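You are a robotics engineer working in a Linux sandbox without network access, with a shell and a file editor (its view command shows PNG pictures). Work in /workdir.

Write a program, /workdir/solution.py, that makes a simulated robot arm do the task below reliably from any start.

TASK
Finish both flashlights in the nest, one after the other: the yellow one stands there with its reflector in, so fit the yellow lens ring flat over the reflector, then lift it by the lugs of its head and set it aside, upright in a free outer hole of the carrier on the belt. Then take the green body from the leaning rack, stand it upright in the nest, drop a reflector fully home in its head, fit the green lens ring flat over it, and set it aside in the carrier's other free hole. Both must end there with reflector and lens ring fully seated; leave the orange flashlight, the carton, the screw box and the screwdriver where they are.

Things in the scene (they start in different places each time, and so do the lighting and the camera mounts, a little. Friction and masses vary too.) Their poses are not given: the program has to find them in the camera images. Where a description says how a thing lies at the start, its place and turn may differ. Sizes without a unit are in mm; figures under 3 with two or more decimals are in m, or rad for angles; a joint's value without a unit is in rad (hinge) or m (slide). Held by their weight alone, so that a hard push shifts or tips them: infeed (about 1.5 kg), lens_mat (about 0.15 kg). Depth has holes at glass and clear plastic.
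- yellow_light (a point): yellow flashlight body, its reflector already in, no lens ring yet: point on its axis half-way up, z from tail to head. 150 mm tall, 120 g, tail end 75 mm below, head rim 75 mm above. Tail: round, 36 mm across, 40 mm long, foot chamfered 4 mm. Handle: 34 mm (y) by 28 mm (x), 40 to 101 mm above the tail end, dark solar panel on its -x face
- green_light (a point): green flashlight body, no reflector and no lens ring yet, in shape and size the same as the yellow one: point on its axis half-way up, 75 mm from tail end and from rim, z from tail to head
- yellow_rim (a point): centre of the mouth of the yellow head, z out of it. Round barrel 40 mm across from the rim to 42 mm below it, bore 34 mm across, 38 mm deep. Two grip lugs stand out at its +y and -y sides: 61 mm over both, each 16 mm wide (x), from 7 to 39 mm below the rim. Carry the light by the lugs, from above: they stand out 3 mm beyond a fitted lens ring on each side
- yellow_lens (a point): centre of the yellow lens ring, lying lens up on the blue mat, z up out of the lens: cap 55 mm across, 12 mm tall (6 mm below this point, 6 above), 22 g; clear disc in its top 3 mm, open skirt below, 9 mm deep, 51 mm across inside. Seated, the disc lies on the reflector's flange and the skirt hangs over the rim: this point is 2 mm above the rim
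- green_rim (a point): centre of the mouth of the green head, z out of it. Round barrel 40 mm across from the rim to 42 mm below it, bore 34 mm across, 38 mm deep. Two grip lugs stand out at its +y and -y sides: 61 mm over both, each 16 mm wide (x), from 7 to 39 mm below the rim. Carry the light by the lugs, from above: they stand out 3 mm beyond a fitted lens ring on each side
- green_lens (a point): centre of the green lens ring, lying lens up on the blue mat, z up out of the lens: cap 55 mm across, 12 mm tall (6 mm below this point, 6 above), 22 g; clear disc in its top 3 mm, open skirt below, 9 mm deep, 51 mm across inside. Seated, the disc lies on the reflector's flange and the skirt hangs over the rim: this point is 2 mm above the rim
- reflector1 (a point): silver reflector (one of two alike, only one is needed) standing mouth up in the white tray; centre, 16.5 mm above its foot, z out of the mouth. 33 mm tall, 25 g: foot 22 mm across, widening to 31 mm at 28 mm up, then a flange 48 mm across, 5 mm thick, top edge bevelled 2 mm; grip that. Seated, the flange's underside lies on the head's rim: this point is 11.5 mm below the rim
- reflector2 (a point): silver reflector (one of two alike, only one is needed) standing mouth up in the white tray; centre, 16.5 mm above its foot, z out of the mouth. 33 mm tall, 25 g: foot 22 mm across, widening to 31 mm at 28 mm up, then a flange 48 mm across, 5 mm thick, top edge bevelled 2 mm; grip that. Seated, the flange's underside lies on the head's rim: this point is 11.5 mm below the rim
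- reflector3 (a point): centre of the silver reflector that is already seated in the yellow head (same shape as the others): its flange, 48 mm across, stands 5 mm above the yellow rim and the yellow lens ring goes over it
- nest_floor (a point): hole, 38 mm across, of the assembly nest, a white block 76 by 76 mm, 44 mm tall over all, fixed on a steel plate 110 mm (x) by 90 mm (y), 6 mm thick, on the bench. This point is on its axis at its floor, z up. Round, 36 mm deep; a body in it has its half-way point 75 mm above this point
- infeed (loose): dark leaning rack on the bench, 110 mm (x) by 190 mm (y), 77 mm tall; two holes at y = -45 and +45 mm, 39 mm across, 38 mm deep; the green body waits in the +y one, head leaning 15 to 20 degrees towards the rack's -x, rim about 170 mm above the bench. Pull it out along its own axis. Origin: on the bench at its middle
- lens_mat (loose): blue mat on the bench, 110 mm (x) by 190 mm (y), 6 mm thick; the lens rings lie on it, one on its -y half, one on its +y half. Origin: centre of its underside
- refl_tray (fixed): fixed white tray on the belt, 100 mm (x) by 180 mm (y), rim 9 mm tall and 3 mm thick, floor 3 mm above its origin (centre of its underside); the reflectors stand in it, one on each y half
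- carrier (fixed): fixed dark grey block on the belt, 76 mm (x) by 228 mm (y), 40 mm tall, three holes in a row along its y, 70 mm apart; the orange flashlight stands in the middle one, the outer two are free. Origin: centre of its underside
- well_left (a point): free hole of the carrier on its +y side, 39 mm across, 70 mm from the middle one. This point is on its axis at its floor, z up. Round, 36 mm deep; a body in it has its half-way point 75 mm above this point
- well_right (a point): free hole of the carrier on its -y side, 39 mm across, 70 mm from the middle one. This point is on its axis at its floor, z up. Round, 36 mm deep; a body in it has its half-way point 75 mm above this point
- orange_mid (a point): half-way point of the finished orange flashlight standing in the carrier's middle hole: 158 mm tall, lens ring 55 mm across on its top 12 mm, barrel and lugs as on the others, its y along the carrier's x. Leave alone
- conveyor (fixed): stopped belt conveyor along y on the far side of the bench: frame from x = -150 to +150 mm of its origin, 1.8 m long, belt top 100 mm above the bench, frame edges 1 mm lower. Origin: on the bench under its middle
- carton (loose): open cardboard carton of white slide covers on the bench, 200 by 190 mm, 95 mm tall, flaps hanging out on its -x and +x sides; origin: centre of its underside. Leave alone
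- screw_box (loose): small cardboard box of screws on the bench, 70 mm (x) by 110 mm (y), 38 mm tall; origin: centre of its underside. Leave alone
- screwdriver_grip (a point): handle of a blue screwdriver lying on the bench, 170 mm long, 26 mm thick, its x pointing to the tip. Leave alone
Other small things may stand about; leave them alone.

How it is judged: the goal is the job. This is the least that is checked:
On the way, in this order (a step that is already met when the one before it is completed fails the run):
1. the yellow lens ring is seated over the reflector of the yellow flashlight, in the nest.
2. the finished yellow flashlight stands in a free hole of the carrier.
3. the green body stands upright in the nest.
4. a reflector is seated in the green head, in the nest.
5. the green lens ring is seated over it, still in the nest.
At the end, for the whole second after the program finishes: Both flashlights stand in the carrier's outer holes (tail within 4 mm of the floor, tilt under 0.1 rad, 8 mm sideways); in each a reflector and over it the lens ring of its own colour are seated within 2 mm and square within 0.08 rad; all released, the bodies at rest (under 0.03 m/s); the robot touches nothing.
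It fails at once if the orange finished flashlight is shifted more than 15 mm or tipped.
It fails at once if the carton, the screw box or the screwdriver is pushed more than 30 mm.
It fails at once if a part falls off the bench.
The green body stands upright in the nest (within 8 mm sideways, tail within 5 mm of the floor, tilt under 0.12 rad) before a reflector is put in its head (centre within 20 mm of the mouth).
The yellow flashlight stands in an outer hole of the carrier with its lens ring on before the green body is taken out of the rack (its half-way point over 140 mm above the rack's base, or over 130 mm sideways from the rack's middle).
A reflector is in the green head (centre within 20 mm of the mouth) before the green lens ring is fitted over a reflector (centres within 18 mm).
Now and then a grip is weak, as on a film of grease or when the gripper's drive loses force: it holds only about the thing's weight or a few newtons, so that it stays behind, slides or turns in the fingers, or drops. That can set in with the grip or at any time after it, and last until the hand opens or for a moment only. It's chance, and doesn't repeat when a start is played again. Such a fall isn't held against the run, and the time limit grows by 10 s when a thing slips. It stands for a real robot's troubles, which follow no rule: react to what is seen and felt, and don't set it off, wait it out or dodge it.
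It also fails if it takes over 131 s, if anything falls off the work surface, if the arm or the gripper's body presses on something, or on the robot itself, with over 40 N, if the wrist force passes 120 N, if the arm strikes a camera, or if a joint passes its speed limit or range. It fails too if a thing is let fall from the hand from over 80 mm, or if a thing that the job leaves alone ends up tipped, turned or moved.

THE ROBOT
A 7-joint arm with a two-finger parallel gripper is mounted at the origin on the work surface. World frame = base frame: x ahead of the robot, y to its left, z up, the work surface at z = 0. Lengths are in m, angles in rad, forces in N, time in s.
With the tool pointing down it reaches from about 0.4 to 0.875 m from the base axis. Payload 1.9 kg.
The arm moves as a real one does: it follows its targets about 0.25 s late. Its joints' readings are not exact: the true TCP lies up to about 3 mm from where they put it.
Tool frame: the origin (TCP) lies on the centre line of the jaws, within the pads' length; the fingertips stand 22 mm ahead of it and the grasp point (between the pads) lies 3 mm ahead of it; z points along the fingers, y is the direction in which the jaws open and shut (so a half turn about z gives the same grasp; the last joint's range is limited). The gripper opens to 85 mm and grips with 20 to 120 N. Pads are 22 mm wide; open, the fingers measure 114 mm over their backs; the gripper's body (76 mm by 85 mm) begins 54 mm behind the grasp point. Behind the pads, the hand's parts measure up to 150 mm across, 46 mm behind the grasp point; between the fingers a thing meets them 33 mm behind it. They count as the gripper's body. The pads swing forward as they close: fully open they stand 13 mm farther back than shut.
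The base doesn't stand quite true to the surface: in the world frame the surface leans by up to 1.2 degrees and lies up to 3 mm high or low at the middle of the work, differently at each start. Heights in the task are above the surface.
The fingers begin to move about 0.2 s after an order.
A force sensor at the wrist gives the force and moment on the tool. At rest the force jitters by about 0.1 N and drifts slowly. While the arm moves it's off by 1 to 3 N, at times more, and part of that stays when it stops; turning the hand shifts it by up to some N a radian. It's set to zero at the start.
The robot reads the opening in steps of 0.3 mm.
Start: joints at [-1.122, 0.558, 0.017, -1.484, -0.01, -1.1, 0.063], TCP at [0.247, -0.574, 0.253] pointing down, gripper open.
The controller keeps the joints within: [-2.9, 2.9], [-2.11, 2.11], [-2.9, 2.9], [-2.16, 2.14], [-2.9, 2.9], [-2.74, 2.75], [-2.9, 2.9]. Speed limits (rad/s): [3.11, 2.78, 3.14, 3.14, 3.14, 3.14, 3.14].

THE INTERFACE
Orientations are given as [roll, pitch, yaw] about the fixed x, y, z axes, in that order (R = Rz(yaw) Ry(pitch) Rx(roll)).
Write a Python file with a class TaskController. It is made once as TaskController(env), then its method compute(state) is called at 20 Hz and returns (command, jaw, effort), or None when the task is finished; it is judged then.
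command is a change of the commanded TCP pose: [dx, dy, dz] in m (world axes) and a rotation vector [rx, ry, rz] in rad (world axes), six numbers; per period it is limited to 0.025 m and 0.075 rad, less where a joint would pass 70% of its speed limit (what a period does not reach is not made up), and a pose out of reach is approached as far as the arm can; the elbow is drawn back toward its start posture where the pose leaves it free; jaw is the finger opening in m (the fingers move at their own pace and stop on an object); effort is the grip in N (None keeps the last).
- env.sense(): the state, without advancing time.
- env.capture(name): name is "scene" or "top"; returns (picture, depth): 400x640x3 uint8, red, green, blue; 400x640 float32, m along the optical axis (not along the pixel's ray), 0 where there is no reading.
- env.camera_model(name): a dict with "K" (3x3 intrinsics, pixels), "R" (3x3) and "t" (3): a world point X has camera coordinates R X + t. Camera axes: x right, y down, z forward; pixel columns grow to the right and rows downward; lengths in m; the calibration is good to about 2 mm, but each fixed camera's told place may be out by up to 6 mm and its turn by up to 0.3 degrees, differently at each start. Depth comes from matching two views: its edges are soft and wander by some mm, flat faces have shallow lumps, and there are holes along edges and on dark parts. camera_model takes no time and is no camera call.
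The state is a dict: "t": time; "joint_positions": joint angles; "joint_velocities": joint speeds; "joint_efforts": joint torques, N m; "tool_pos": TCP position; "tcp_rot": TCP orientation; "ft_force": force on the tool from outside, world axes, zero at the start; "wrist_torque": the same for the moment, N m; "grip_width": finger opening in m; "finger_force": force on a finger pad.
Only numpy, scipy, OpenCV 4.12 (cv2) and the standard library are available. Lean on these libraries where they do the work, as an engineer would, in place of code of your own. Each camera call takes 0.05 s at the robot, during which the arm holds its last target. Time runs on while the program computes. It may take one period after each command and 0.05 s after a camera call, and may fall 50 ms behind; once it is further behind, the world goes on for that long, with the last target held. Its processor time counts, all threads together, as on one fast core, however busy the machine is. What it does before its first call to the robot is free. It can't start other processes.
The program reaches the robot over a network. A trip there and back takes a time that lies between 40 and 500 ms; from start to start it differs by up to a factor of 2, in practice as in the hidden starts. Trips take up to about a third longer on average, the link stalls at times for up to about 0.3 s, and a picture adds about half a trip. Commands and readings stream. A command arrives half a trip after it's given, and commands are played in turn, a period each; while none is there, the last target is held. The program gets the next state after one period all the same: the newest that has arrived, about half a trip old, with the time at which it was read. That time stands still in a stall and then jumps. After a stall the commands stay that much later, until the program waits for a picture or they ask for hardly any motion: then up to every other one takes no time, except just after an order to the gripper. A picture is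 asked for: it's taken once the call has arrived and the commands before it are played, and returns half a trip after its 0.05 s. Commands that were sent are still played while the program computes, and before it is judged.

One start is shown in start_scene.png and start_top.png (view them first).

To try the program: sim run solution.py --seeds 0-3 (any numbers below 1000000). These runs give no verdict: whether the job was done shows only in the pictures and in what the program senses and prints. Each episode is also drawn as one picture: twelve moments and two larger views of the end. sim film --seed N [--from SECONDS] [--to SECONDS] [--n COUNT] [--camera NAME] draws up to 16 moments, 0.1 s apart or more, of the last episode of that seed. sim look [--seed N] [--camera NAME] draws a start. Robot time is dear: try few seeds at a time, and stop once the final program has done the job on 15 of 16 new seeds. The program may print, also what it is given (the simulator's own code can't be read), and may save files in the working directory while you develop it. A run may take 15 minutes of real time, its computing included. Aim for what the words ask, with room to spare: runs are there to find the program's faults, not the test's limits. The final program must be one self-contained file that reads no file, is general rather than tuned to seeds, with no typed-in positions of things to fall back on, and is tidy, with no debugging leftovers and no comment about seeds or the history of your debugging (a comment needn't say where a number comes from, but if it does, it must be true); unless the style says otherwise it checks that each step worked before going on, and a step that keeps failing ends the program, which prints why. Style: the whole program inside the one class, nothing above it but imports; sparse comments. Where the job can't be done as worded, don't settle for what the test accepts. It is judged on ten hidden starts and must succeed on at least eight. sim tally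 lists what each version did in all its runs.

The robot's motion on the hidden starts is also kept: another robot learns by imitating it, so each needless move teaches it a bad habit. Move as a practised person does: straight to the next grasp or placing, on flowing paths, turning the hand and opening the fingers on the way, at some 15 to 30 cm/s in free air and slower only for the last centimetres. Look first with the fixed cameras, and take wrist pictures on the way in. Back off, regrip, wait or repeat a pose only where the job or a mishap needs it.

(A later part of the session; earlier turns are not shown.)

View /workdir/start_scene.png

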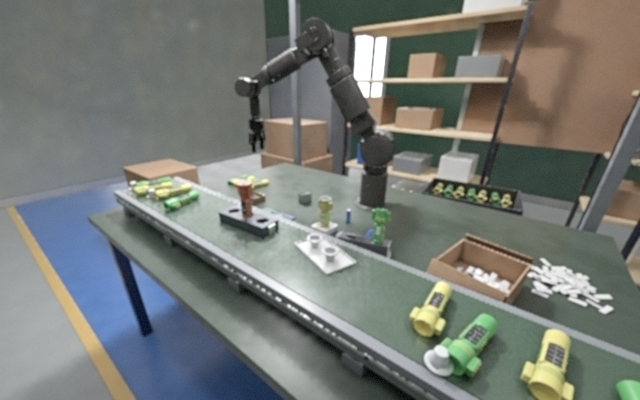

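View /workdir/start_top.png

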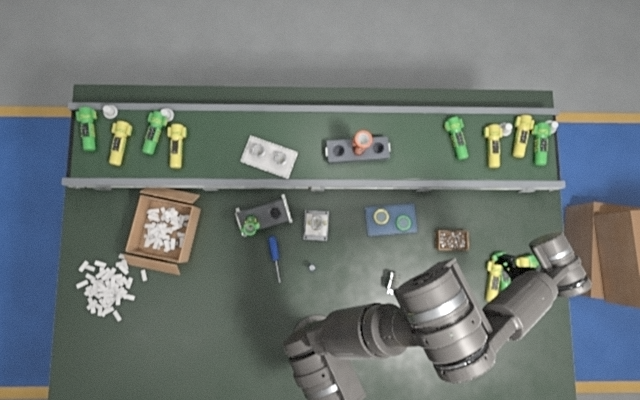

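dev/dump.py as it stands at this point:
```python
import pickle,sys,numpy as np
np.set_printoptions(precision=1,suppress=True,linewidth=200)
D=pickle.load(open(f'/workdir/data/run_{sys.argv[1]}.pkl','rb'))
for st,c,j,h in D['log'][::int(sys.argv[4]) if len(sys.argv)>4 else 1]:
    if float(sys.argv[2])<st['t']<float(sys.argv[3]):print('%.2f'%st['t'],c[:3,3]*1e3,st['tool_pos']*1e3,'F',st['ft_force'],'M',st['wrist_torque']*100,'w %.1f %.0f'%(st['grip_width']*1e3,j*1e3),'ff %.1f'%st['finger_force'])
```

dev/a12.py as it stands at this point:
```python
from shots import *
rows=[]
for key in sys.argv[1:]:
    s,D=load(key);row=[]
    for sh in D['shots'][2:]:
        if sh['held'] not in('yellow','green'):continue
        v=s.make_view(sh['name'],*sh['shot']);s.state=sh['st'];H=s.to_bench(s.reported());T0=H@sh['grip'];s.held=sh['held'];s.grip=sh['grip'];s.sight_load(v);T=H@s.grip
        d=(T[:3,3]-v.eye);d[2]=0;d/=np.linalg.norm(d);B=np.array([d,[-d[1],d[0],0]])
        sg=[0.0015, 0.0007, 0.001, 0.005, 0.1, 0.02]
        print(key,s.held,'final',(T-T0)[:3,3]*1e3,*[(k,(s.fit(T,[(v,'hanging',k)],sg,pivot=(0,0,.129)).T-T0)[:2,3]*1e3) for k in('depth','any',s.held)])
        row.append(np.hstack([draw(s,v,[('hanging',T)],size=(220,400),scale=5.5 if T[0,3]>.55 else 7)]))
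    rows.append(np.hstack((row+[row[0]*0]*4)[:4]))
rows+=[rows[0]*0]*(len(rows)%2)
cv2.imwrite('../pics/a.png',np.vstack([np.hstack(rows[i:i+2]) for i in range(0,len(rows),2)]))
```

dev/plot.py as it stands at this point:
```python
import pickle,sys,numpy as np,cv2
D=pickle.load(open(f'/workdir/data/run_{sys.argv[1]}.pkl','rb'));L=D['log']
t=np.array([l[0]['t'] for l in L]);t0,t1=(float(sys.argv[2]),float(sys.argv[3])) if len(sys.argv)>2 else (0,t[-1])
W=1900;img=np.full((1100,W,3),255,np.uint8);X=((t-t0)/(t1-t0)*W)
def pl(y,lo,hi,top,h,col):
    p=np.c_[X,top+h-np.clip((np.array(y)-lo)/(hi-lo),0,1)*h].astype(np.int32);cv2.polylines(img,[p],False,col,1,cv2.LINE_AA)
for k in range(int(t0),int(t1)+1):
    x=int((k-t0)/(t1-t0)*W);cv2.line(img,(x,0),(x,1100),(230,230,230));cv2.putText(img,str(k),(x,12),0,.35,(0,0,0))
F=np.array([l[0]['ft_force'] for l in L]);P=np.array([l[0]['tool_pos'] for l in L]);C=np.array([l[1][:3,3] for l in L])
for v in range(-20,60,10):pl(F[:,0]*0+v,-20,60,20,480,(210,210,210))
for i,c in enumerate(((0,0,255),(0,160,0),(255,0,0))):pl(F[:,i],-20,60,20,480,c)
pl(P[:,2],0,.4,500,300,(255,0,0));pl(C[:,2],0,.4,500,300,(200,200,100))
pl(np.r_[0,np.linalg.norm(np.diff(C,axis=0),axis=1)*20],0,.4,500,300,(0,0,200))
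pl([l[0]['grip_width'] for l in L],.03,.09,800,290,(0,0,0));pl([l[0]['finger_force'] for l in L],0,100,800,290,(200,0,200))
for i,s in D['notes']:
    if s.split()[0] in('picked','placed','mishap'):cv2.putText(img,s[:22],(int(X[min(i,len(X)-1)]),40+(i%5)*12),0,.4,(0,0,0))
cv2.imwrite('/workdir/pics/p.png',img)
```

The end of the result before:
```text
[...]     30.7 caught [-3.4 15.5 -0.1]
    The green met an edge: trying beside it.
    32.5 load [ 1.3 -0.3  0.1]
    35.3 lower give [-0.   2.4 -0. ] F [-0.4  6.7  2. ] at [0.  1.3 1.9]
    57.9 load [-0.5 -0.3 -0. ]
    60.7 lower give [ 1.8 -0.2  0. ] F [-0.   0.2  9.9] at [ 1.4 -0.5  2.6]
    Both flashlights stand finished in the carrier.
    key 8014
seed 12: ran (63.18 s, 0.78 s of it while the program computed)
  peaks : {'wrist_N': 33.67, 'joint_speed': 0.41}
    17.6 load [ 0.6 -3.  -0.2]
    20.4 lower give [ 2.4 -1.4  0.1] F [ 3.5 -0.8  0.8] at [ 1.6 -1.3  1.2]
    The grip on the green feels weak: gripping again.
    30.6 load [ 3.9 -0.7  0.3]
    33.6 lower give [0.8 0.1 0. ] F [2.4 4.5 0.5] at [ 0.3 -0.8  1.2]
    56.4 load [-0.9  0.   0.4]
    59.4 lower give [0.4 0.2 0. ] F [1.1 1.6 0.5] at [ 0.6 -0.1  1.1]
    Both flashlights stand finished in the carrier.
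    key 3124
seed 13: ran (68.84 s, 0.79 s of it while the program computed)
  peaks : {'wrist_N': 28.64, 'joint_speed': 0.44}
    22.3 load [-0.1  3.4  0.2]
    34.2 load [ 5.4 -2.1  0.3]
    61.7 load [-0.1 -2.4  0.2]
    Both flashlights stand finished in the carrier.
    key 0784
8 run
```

```bash
cd /workdir/dev; python3 dump.py 8014 27.8 32.6; python3 a12.py 8014 0784 3124 8374; python3 plot.py 2716; grep -E "hand|load" /tmp/out_6-13.txt | sed -n '61,76p'
```

View /workdir/pics/p.png

View /workdir/pics/a.png

```text
27.84 [437.6  85.9 199. ] [439.1  92.4 219.3] F [-0.1 -0.6 -0.9] M [-1.4 -0.4 -0.4] w 60.5 56 ff 38.7
27.93 [437.6  85.9 199. ] [440.7  89.3 213. ] F [ 0.7 -0.4 -1.2] M [-1.8 -2.4 -0.3] w 60.5 56 ff 38.8
27.98 [437.6  85.9 199. ] [439.9  88.2 209.3] F [-0.1  0.1 -1.6] M [-1.6  2.2 -0.1] w 60.5 56 ff 38.8
28.01 [437.6  85.9 199. ] [439.4  87.7 207.3] F [ 0.2  0.3 -1.7] M [-1.2  3.7  0.7] w 60.5 56 ff 38.8
28.06 [437.6  85.9 199. ] [438.9  87.2 205. ] F [-0.   0.1 -1.3] M [0.3 1.7 0.7] w 60.5 56 ff 38.8
28.09 [437.6  85.9 199. ] [438.7  87.  204. ] F [ 0.2  0.1 -1.2] M [ 0.5  1.4 -0.2] w 60.5 56 ff 38.8
28.09 [437.6  85.9 199. ] [438.7  87.  204. ] F [ 0.2  0.1 -1.2] M [ 0.5  1.4 -0.2] w 60.5 56 ff 38.8
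28.23 [437.6  85.9 198.4] [438.3  86.2 201.9] F [ 0.1 -0.  -1.2] M [0.3 0.6 0.5] w 60.5 56 ff 38.8
28.83 [437.6  85.9 197.2] [437.7  85.6 200. ] F [ 0.   0.1 -1.2] M [0.5 1.4 0.2] w 60.5 56 ff 38.8
28.88 [437.7  85.9 195.5] [437.7  85.6 200. ] F [ 0.1  0.1 -1. ] M [ 0.8 -0.2 -0.1] w 60.5 56 ff 38.8
28.89 [437.7  85.9 193.7] [437.7  85.6 200. ] F [ 0.   0.2 -1. ] M [0.3 0.9 0. ] w 60.5 56 ff 38.8
28.94 [437.7  85.9 192. ] [437.7  85.6 200. ] F [ 0.1  0.1 -1.2] M [1.  0.6 0.5] w 60.5 56 ff 38.8
28.99 [437.8  85.9 190.2] [437.7  85.6 200. ] F [ 0.2  0.  -1.2] M [ 1.   0.5 -0.5] w 60.5 56 ff 38.8
29.06 [437.8  85.9 188.5] [437.7  85.6 200. ] F [ 0.1  0.2 -1. ] M [-0.4  0.6 -0.4] w 60.5 56 ff 38.8
29.11 [437.9  85.9 186.7] [437.7  85.6 200. ] F [ 0.1  0.1 -1.1] M [0.8 0.6 0.2] w 60.5 56 ff 38.8
29.17 [437.9  85.8 185. ] [437.7  85.6 199.9] F [ 0.1  0.2 -1.2] M [1.1 1.1 0.2] w 60.5 56 ff 38.8
29.22 [437.9  85.8 183.2] [437.7  85.6 199.7] F [ 0.1  0.2 -1. ] M [1.2 1.3 0.1] w 60.5 56 ff 38.8
29.27 [437.9  85.8 181.5] [437.7  85.5 199.1] F [ 0.6 -0.1 -0.9] M [-1.9 -2.6  0.1] w 60.5 56 ff 38.7
29.32 [437.9  85.8 180.5] [437.5  85.7 198.1] F [ 0.2  0.2 -0.8] M [ 1.1 -0.5 -0.8] w 60.5 56 ff 38.8
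29.38 [437.9  85.8 179.5] [437.2  85.6 196.1] F [ 0.2  0.  -1.2] M [ 0.5 -0.2 -0.7] w 60.5 56 ff 38.8
29.43 [437.9  85.8 178.5] [436.8  85.4 194.1] F [ 0.9  0.1 -1.3] M [ 1.6 -5.9 -1. ] w 60.5 56 ff 38.8
29.47 [437.9  85.8 177.5] [435.9  85.1 192.6] F [ 1.   0.2 -0.9] M [ 1.1 -3.   0. ] w 60.5 56 ff 38.8
29.52 [438.   85.8 176.5] [434.2  84.6 190.3] F [ 0.3 -0.4 -1.2] M [-0.2  0.1 -0. ] w 60.5 56 ff 38.8
29.57 [438.   85.8 175.5] [433.6  84.3 188.4] F [-0.2 -0.2 -1.5] M [-1.7  3.1 -0.3] w 60.5 56 ff 38.8
29.58 [438.   85.8 174.5] [433.8  84.3 187.9] F [-0.1 -0.1 -1.3] M [-1.1  0.9 -0.1] w 60.5 56 ff 38.8
29.61 [438.   85.8 173.5] [434.3  84.4 187.3] F [ 0.2 -0.2 -1.5] M [-1.2 -1.8  0.5] w 60.5 56 ff 38.7
29.66 [438.   85.8 172.7] [435.4  84.6 186.1] F [ 0.4  0.1 -1.3] M [-0.1 -4.8  0.1] w 60.5 56 ff 38.7
29.75 [438.   85.8 172.6] [436.5  84.8 184.1] F [ 0.4  0.1 -1.4] M [-0.5 -4.2 -0.1] w 60.5 56 ff 38.7
29.80 [438.   85.8 172.6] [436.6  84.9 183.2] F [ 0.4  0.3 -1.3] M [ 0.  -4.5 -0.1] w 60.5 56 ff 38.7
29.86 [438.   85.8 172.6] [436.5  84.9 182.2] F [ 0.5  0.1 -1. ] M [-0.8 -4.8  0.3] w 60.5 56 ff 38.7
29.91 [438.   85.8 172.6] [436.3  85.  181.4] F [ 0.3  0.1 -1.2] M [-1.2 -3.3  0.9] w 60.5 56 ff 38.7
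29.94 [438.   85.8 172.6] [436.2  85.1 180.9] F [-0.4 -0.1 -1.1] M [-2.1  0.3  0.1] w 60.5 56 ff 38.7
29.99 [438.   85.8 172.6] [436.8  85.3 180.1] F [ 0.2  0.1 -0.8] M [-0.7 -4.3 -1. ] w 60.5 56 ff 38.7
30.04 [438.   85.8 172.6] [437.6  85.5 179.3] F [ 0.1 -0.1 -1.2] M [-1.4 -5.   0.3] w 60.5 56 ff 38.7
30.12 [438.   85.8 172.6] [438.7  85.8 178. ] F [ 0.2 -0.  -1.1] M [-0.7 -3.7  0.7] w 60.5 56 ff 38.7
30.16 [438.   85.7 172. ] [439.1  85.9 177.4] F [ 0.1 -0.1 -1.3] M [-1.1 -4.6 -0.3] w 60.5 56 ff 38.7
30.21 [438.   85.7 170.8] [439.6  86.  176.7] F [ 0.1  0.  -1.5] M [-1.  -3.9  0.2] w 60.5 56 ff 38.7
30.26 [438.   85.7 169. ] [440.   86.1 176.1] F [ 0.1  0.  -1.3] M [-1.7 -5.2 -0.1] w 60.5 56 ff 38.7
30.33 [438.   85.7 166.6] [440.4  86.2 175.6] F [ 0.2 -0.1 -1.1] M [-0.8 -3.9 -0.4] w 60.5 56 ff 38.7
30.38 [438.   85.7 163.6] [440.7  86.2 175.4] F [ 0.1 -0.1 -1.2] M [-1.2 -3.4  0.6] w 60.5 56 ff 38.7
30.41 [438.   85.7 160.6] [440.8  86.2 175.3] F [ 0.2  0.1 -1.2] M [-1.6 -4.4 -0.4] w 60.5 56 ff 38.7
30.46 [438.   85.6 157.6] [440.9  86.3 175.2] F [ 0.2 -0.1 -1. ] M [-1.  -2.9  0.1] w 60.5 56 ff 38.7
30.53 [438.1  85.6 154.6] [441.   86.3 175.1] F [0.7 0.4 0.2] M [ 5.4 -7.5  0.3] w 60.5 56 ff 38.9
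30.58 [438.1  85.6 151.6] [440.5  86.1 174.8] F [0.9 1.  7.7] M [ 39.9 -24.7  -1.5] w 60.5 56 ff 40.2
30.62 [438.1  85.6 149.1] [440.4  86.  174.6] F [ 1.  -0.8 14.6] M [  3.9 -20.3  -3. ] w 60.5 56 ff 40.7
30.68 [438.3  85.4 147. ] [440.7  85.8 174.5] F [ 0.7 -2.4 23.5] M [-31.5  -5.5  -1.8] w 60.5 56 ff 41.6
30.73 [438.3  85.3 147.4] [441.3  85.6 174.2] F [ 0.7 -5.2 40.2] M [-83.3  16.    1.1] w 60.5 56 ff 43.2
30.74 [438.3  85.3 148.3] [441.6  85.5 174.1] F [ 0.7 -6.4 48. ] M [-106.9   24.2    2. ] w 60.5 56 ff 44.1
30.79 [438.3  85.1 150.4] [442.6  85.2 173.7] F [  0.3 -11.2  76.5] M [-196.6   52.4    4.9] w 60.5 56 ff 47.1
30.84 [438.4  84.9 153.6] [444.1  85.1 172.9] F [-0.6 -6.5 76.4] M [-63.2  29.4  -6.5] w 60.5 56 ff 46.2
30.93 [438.4  84.6 158. ] [446.9  84.8 170.7] F [ 6.1 -5.6 87.8] M [-81.2 -50.5  -8.4] w 60.5 56 ff 47.5
30.98 [438.4  84.3 162.9] [448.4  84.3 168.5] F [  6.6 -12.7  89.1] M [-111.1  -92.4   -9.4] w 60.5 56 ff 49.1
31.03 [438.5  84.  167.8] [449.4  83.7 166.5] F [  7.3 -19.7  98.5] M [-273.8 -104.7    0.6] w 60.5 56 ff 51.7
31.07 [438.5  83.7 172.8] [447.5  82.6 163.9] F [  8.6 -15.6  70.7] M [-359.3 -176.1   11.4] w 60.5 56 ff 49.2
31.12 [438.6  83.3 177.8] [447.2  82.4 161.3] F [-0.2 -6.1 -2.9] M [-136.8  -79.     3.3] w 60.5 56 ff 42.6
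31.17 [438.6  83.  182.8] [443.5  83.7 157. ] F [ 4.9 -2.5  1.4] M [ -88.3 -142.1    0.9] w 60.5 56 ff 43.0
31.21 [438.7  82.7 187.6] [441.6  84.4 154.1] F [ 3.9 -3.8  0.6] M [-113.6 -128.3    1.9] w 60.5 56 ff 43.0
31.26 [438.7  82.4 191.9] [441.   84.7 152.1] F [ 4.5 -4.1  0.4] M [-111.2 -136.2    2.4] w 60.5 56 ff 43.0
31.32 [438.7  82.2 195.2] [441.   84.7 151.6] F [ 3.7 -2.3 -1. ] M [ -69.5 -118.7    0.5] w 60.5 56 ff 42.8
31.38 [438.8  82.1 197.5] [441.   84.7 151.6] F [ 4.1 -2.7 -1.7] M [ -75.6 -119.7    1.8] w 60.5 56 ff 42.8
31.42 [438.8  82.  198.8] [440.7  84.7 151.7] F [ 6.1 -1.7 -3. ] M [ -54.5 -165.4   -1.3] w 60.5 56 ff 42.7
31.42 [438.8  81.9 199.4] [440.7  84.7 151.7] F [ 6.1 -1.7 -3. ] M [ -54.5 -165.4   -1.3] w 60.5 56 ff 42.7
31.47 [438.8  81.9 199.7] [439.2  84.6 152.8] F [ 6.4  0.6 -3.1] M [  11.8 -169.4   -1.1] w 60.5 56 ff 42.7
31.52 [438.8  81.9 199.7] [437.6  84.5 154.8] F [ 7.   3.  -3.8] M [  89.8 -209.5   -1.6] w 60.3 56 ff 42.8
31.63 [438.8  81.9 199.7] [435.6  84.9 163.1] F [ 5.3  0.9 -2.3] M [  22.3 -161.6   -1. ] w 60.3 56 ff 43.0
31.67 [438.8  81.9 199.7] [435.3  85.1 166. ] F [ 5.6 -0.4 -2.6] M [ -18.9 -166.3   -0.5] w 60.5 56 ff 43.0
31.72 [438.8  81.9 199.7] [433.7  85.4 170.3] F [-0.5 -0.1 -1.3] M [-3.   4.2  0.8] w 60.5 56 ff 43.1
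31.77 [438.8  81.9 199.7] [433.3  85.5 175. ] F [-0.7  0.8 -1.6] M [ 6.1  2.3 -0.6] w 60.5 56 ff 43.1
31.77 [438.8  81.9 199.7] [433.3  85.5 175. ] F [-0.7  0.8 -1.6] M [ 6.1  2.3 -0.6] w 60.5 56 ff 43.1
31.82 [438.8  81.9 199.7] [434.6  84.5 180.2] F [-0.   0.1 -1.2] M [-0.7 -4.8  0.5] w 60.5 56 ff 43.1
31.87 [438.8  81.9 199.7] [436.   83.3 185.2] F [ 0.1  0.1 -1.1] M [-1.5 -5.1 -0.7] w 60.5 56 ff 43.1
31.98 [438.8  81.9 199.7] [437.8  81.5 193.2] F [ 0.6 -0.1 -0.8] M [-1.7 -4.8 -0. ] w 60.5 56 ff 43.1
32.02 [438.8  81.9 199.7] [438.1  81.3 195.2] F [ 0.2  0.2 -1. ] M [-1.3 -4.4  0.5] w 60.5 56 ff 43.1
32.07 [438.8  81.9 199.1] [438.3  81.4 196.8] F [ 0.2  0.1 -1.3] M [-1.2 -3.3  0.2] w 60.5 56 ff 43.1
32.58 [438.8  81.9 197.9] [438.7  81.6 200.4] F [ 0.1  0.  -1.4] M [-0.5 -3.5 -0.5] w 60.5 56 ff 43.1
8014 yellow final [ 0.13 -2.49  0.3 ] ('depth', array([ 0.18, -1.73])) ('any', array([-0.06, -4.24])) ('yellow', array([-0.03, -0.34]))
The green body has moved in the fingers.
8014 green final [ 5.89 -1.96 -0.27] ('depth', array([ 4.48, -1.28])) ('any', array([ 2.88, -0.85])) ('green', array([ 6.34, -2.12]))
8014 green final [ 1.82 -0.59  0.12] ('depth', array([ 2.7 , -0.85])) ('any', array([ 1.7 , -0.63])) ('green', array([-0.84,  0.39]))
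8014 green final [-0.46 -0.26 -0.05] ('depth', array([-0.41, -3.96])) ('any', array([-0.43,  0.42])) ('green', array([-0.29, -1.96]))
0784 yellow final [-0.1   3.48  0.18] ('depth', array([-0.04,  2.87])) ('any', array([-0.15,  3.61])) ('yellow', array([-0.27,  2.29]))
The green body has moved in the fingers.
0784 green final [ 9.19 -3.73  1.55] ('depth', array([ 6.89, -2.85])) ('any', array([ 5.54, -2.47])) ('green', array([ 5.01, -2.23]))
0784 green final [-0.07 -2.39  0.23] ('depth', array([-0.06, -2.12])) ('any', array([-0.26, -6.97])) ('green', array([-0.13, -0.35]))
3124 yellow final [ 0.52 -2.82 -0.17] ('depth', array([ 0.52, -1.92])) ('any', array([ 0.66, -5.36])) ('yellow', array([ 0.43, -2.3 ]))
3124 green final [ 3.78 -0.71  0.25] ('depth', array([ 4.46, -0.76])) ('any', array([ 5.67, -1.15])) ('green', array([ 7. , -1.3]))
3124 green final [-0.91  0.02  0.43] ('depth', array([-1.05, -1.44])) ('any', array([-1.11,  0.43])) ('green', array([-0.92, -0.46]))
8374 yellow final [-0.48 -1.06  0.27] ('depth', array([-0.6 , -2.89])) ('any', array([-0.65, -1.28])) ('yellow', array([-0.47, -0.14]))
8374 green final [2.93 0.6  0.14] ('depth', array([4.11, 0.8 ])) ('any', array([-0.66, -0.23])) ('green', array([3.6 , 0.72]))
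8374 green final [ 0.38 -0.39  0.25] ('depth', array([0.71, 2.82])) ('any', array([ 0.28, -0.6 ])) ('green', array([ 0.35, -0.54]))
    22.3 hand [-0.9 -1.3  0.2] was [1.3 2.2 0.7] [94 37]
    22.3 load [0.3 2.5 0.2]
    30.1 hand [1.  0.2 1.7] was [0.2 1.6 0.3] [90 54]
    34.2 hand [1.2 3.  2.6] was [1.5 2.2 0.9] [91 51]
    34.2 load [-2.2  0.5  0.3]
    41.2 hand [0.9 2.3 0.9] was [1.3 1.5 1. ] [84 54]
    49.3 hand [2.1 2.7 1.5] was [1.9 2.  0.7] [91 58]
    55.8 hand [1.  2.5 1.9] was [1.5 2.4 1. ] [94 33]
    60.4 hand [0.1 1.4 2. ] was [0.3 0.8 1. ] [94 41]
    60.4 load [-0.8  0.6  0.1]
    4.1 hand [-1.2 -2.8 -2.9] was [ 0.   0.  -1.6] [80 36]
    5.8 hand [ 0.3 -3.2 -2.1] was [-1.1 -2.6 -2.6] [82 36]
    9.5 hand [-0.7 -0.4 -2.3] was [-0.4 -2.8 -2.2] [85 46]
    13.3 hand [-1.  -0.9 -2.8] was [-0.6 -1.4 -2.3] [82 51]
    17.0 hand [-0.4 -0.7 -1.2] was [-0.8 -1.1 -2.4] [87 48]
    17.0 load [-0.1 -1.9  0.3]
```

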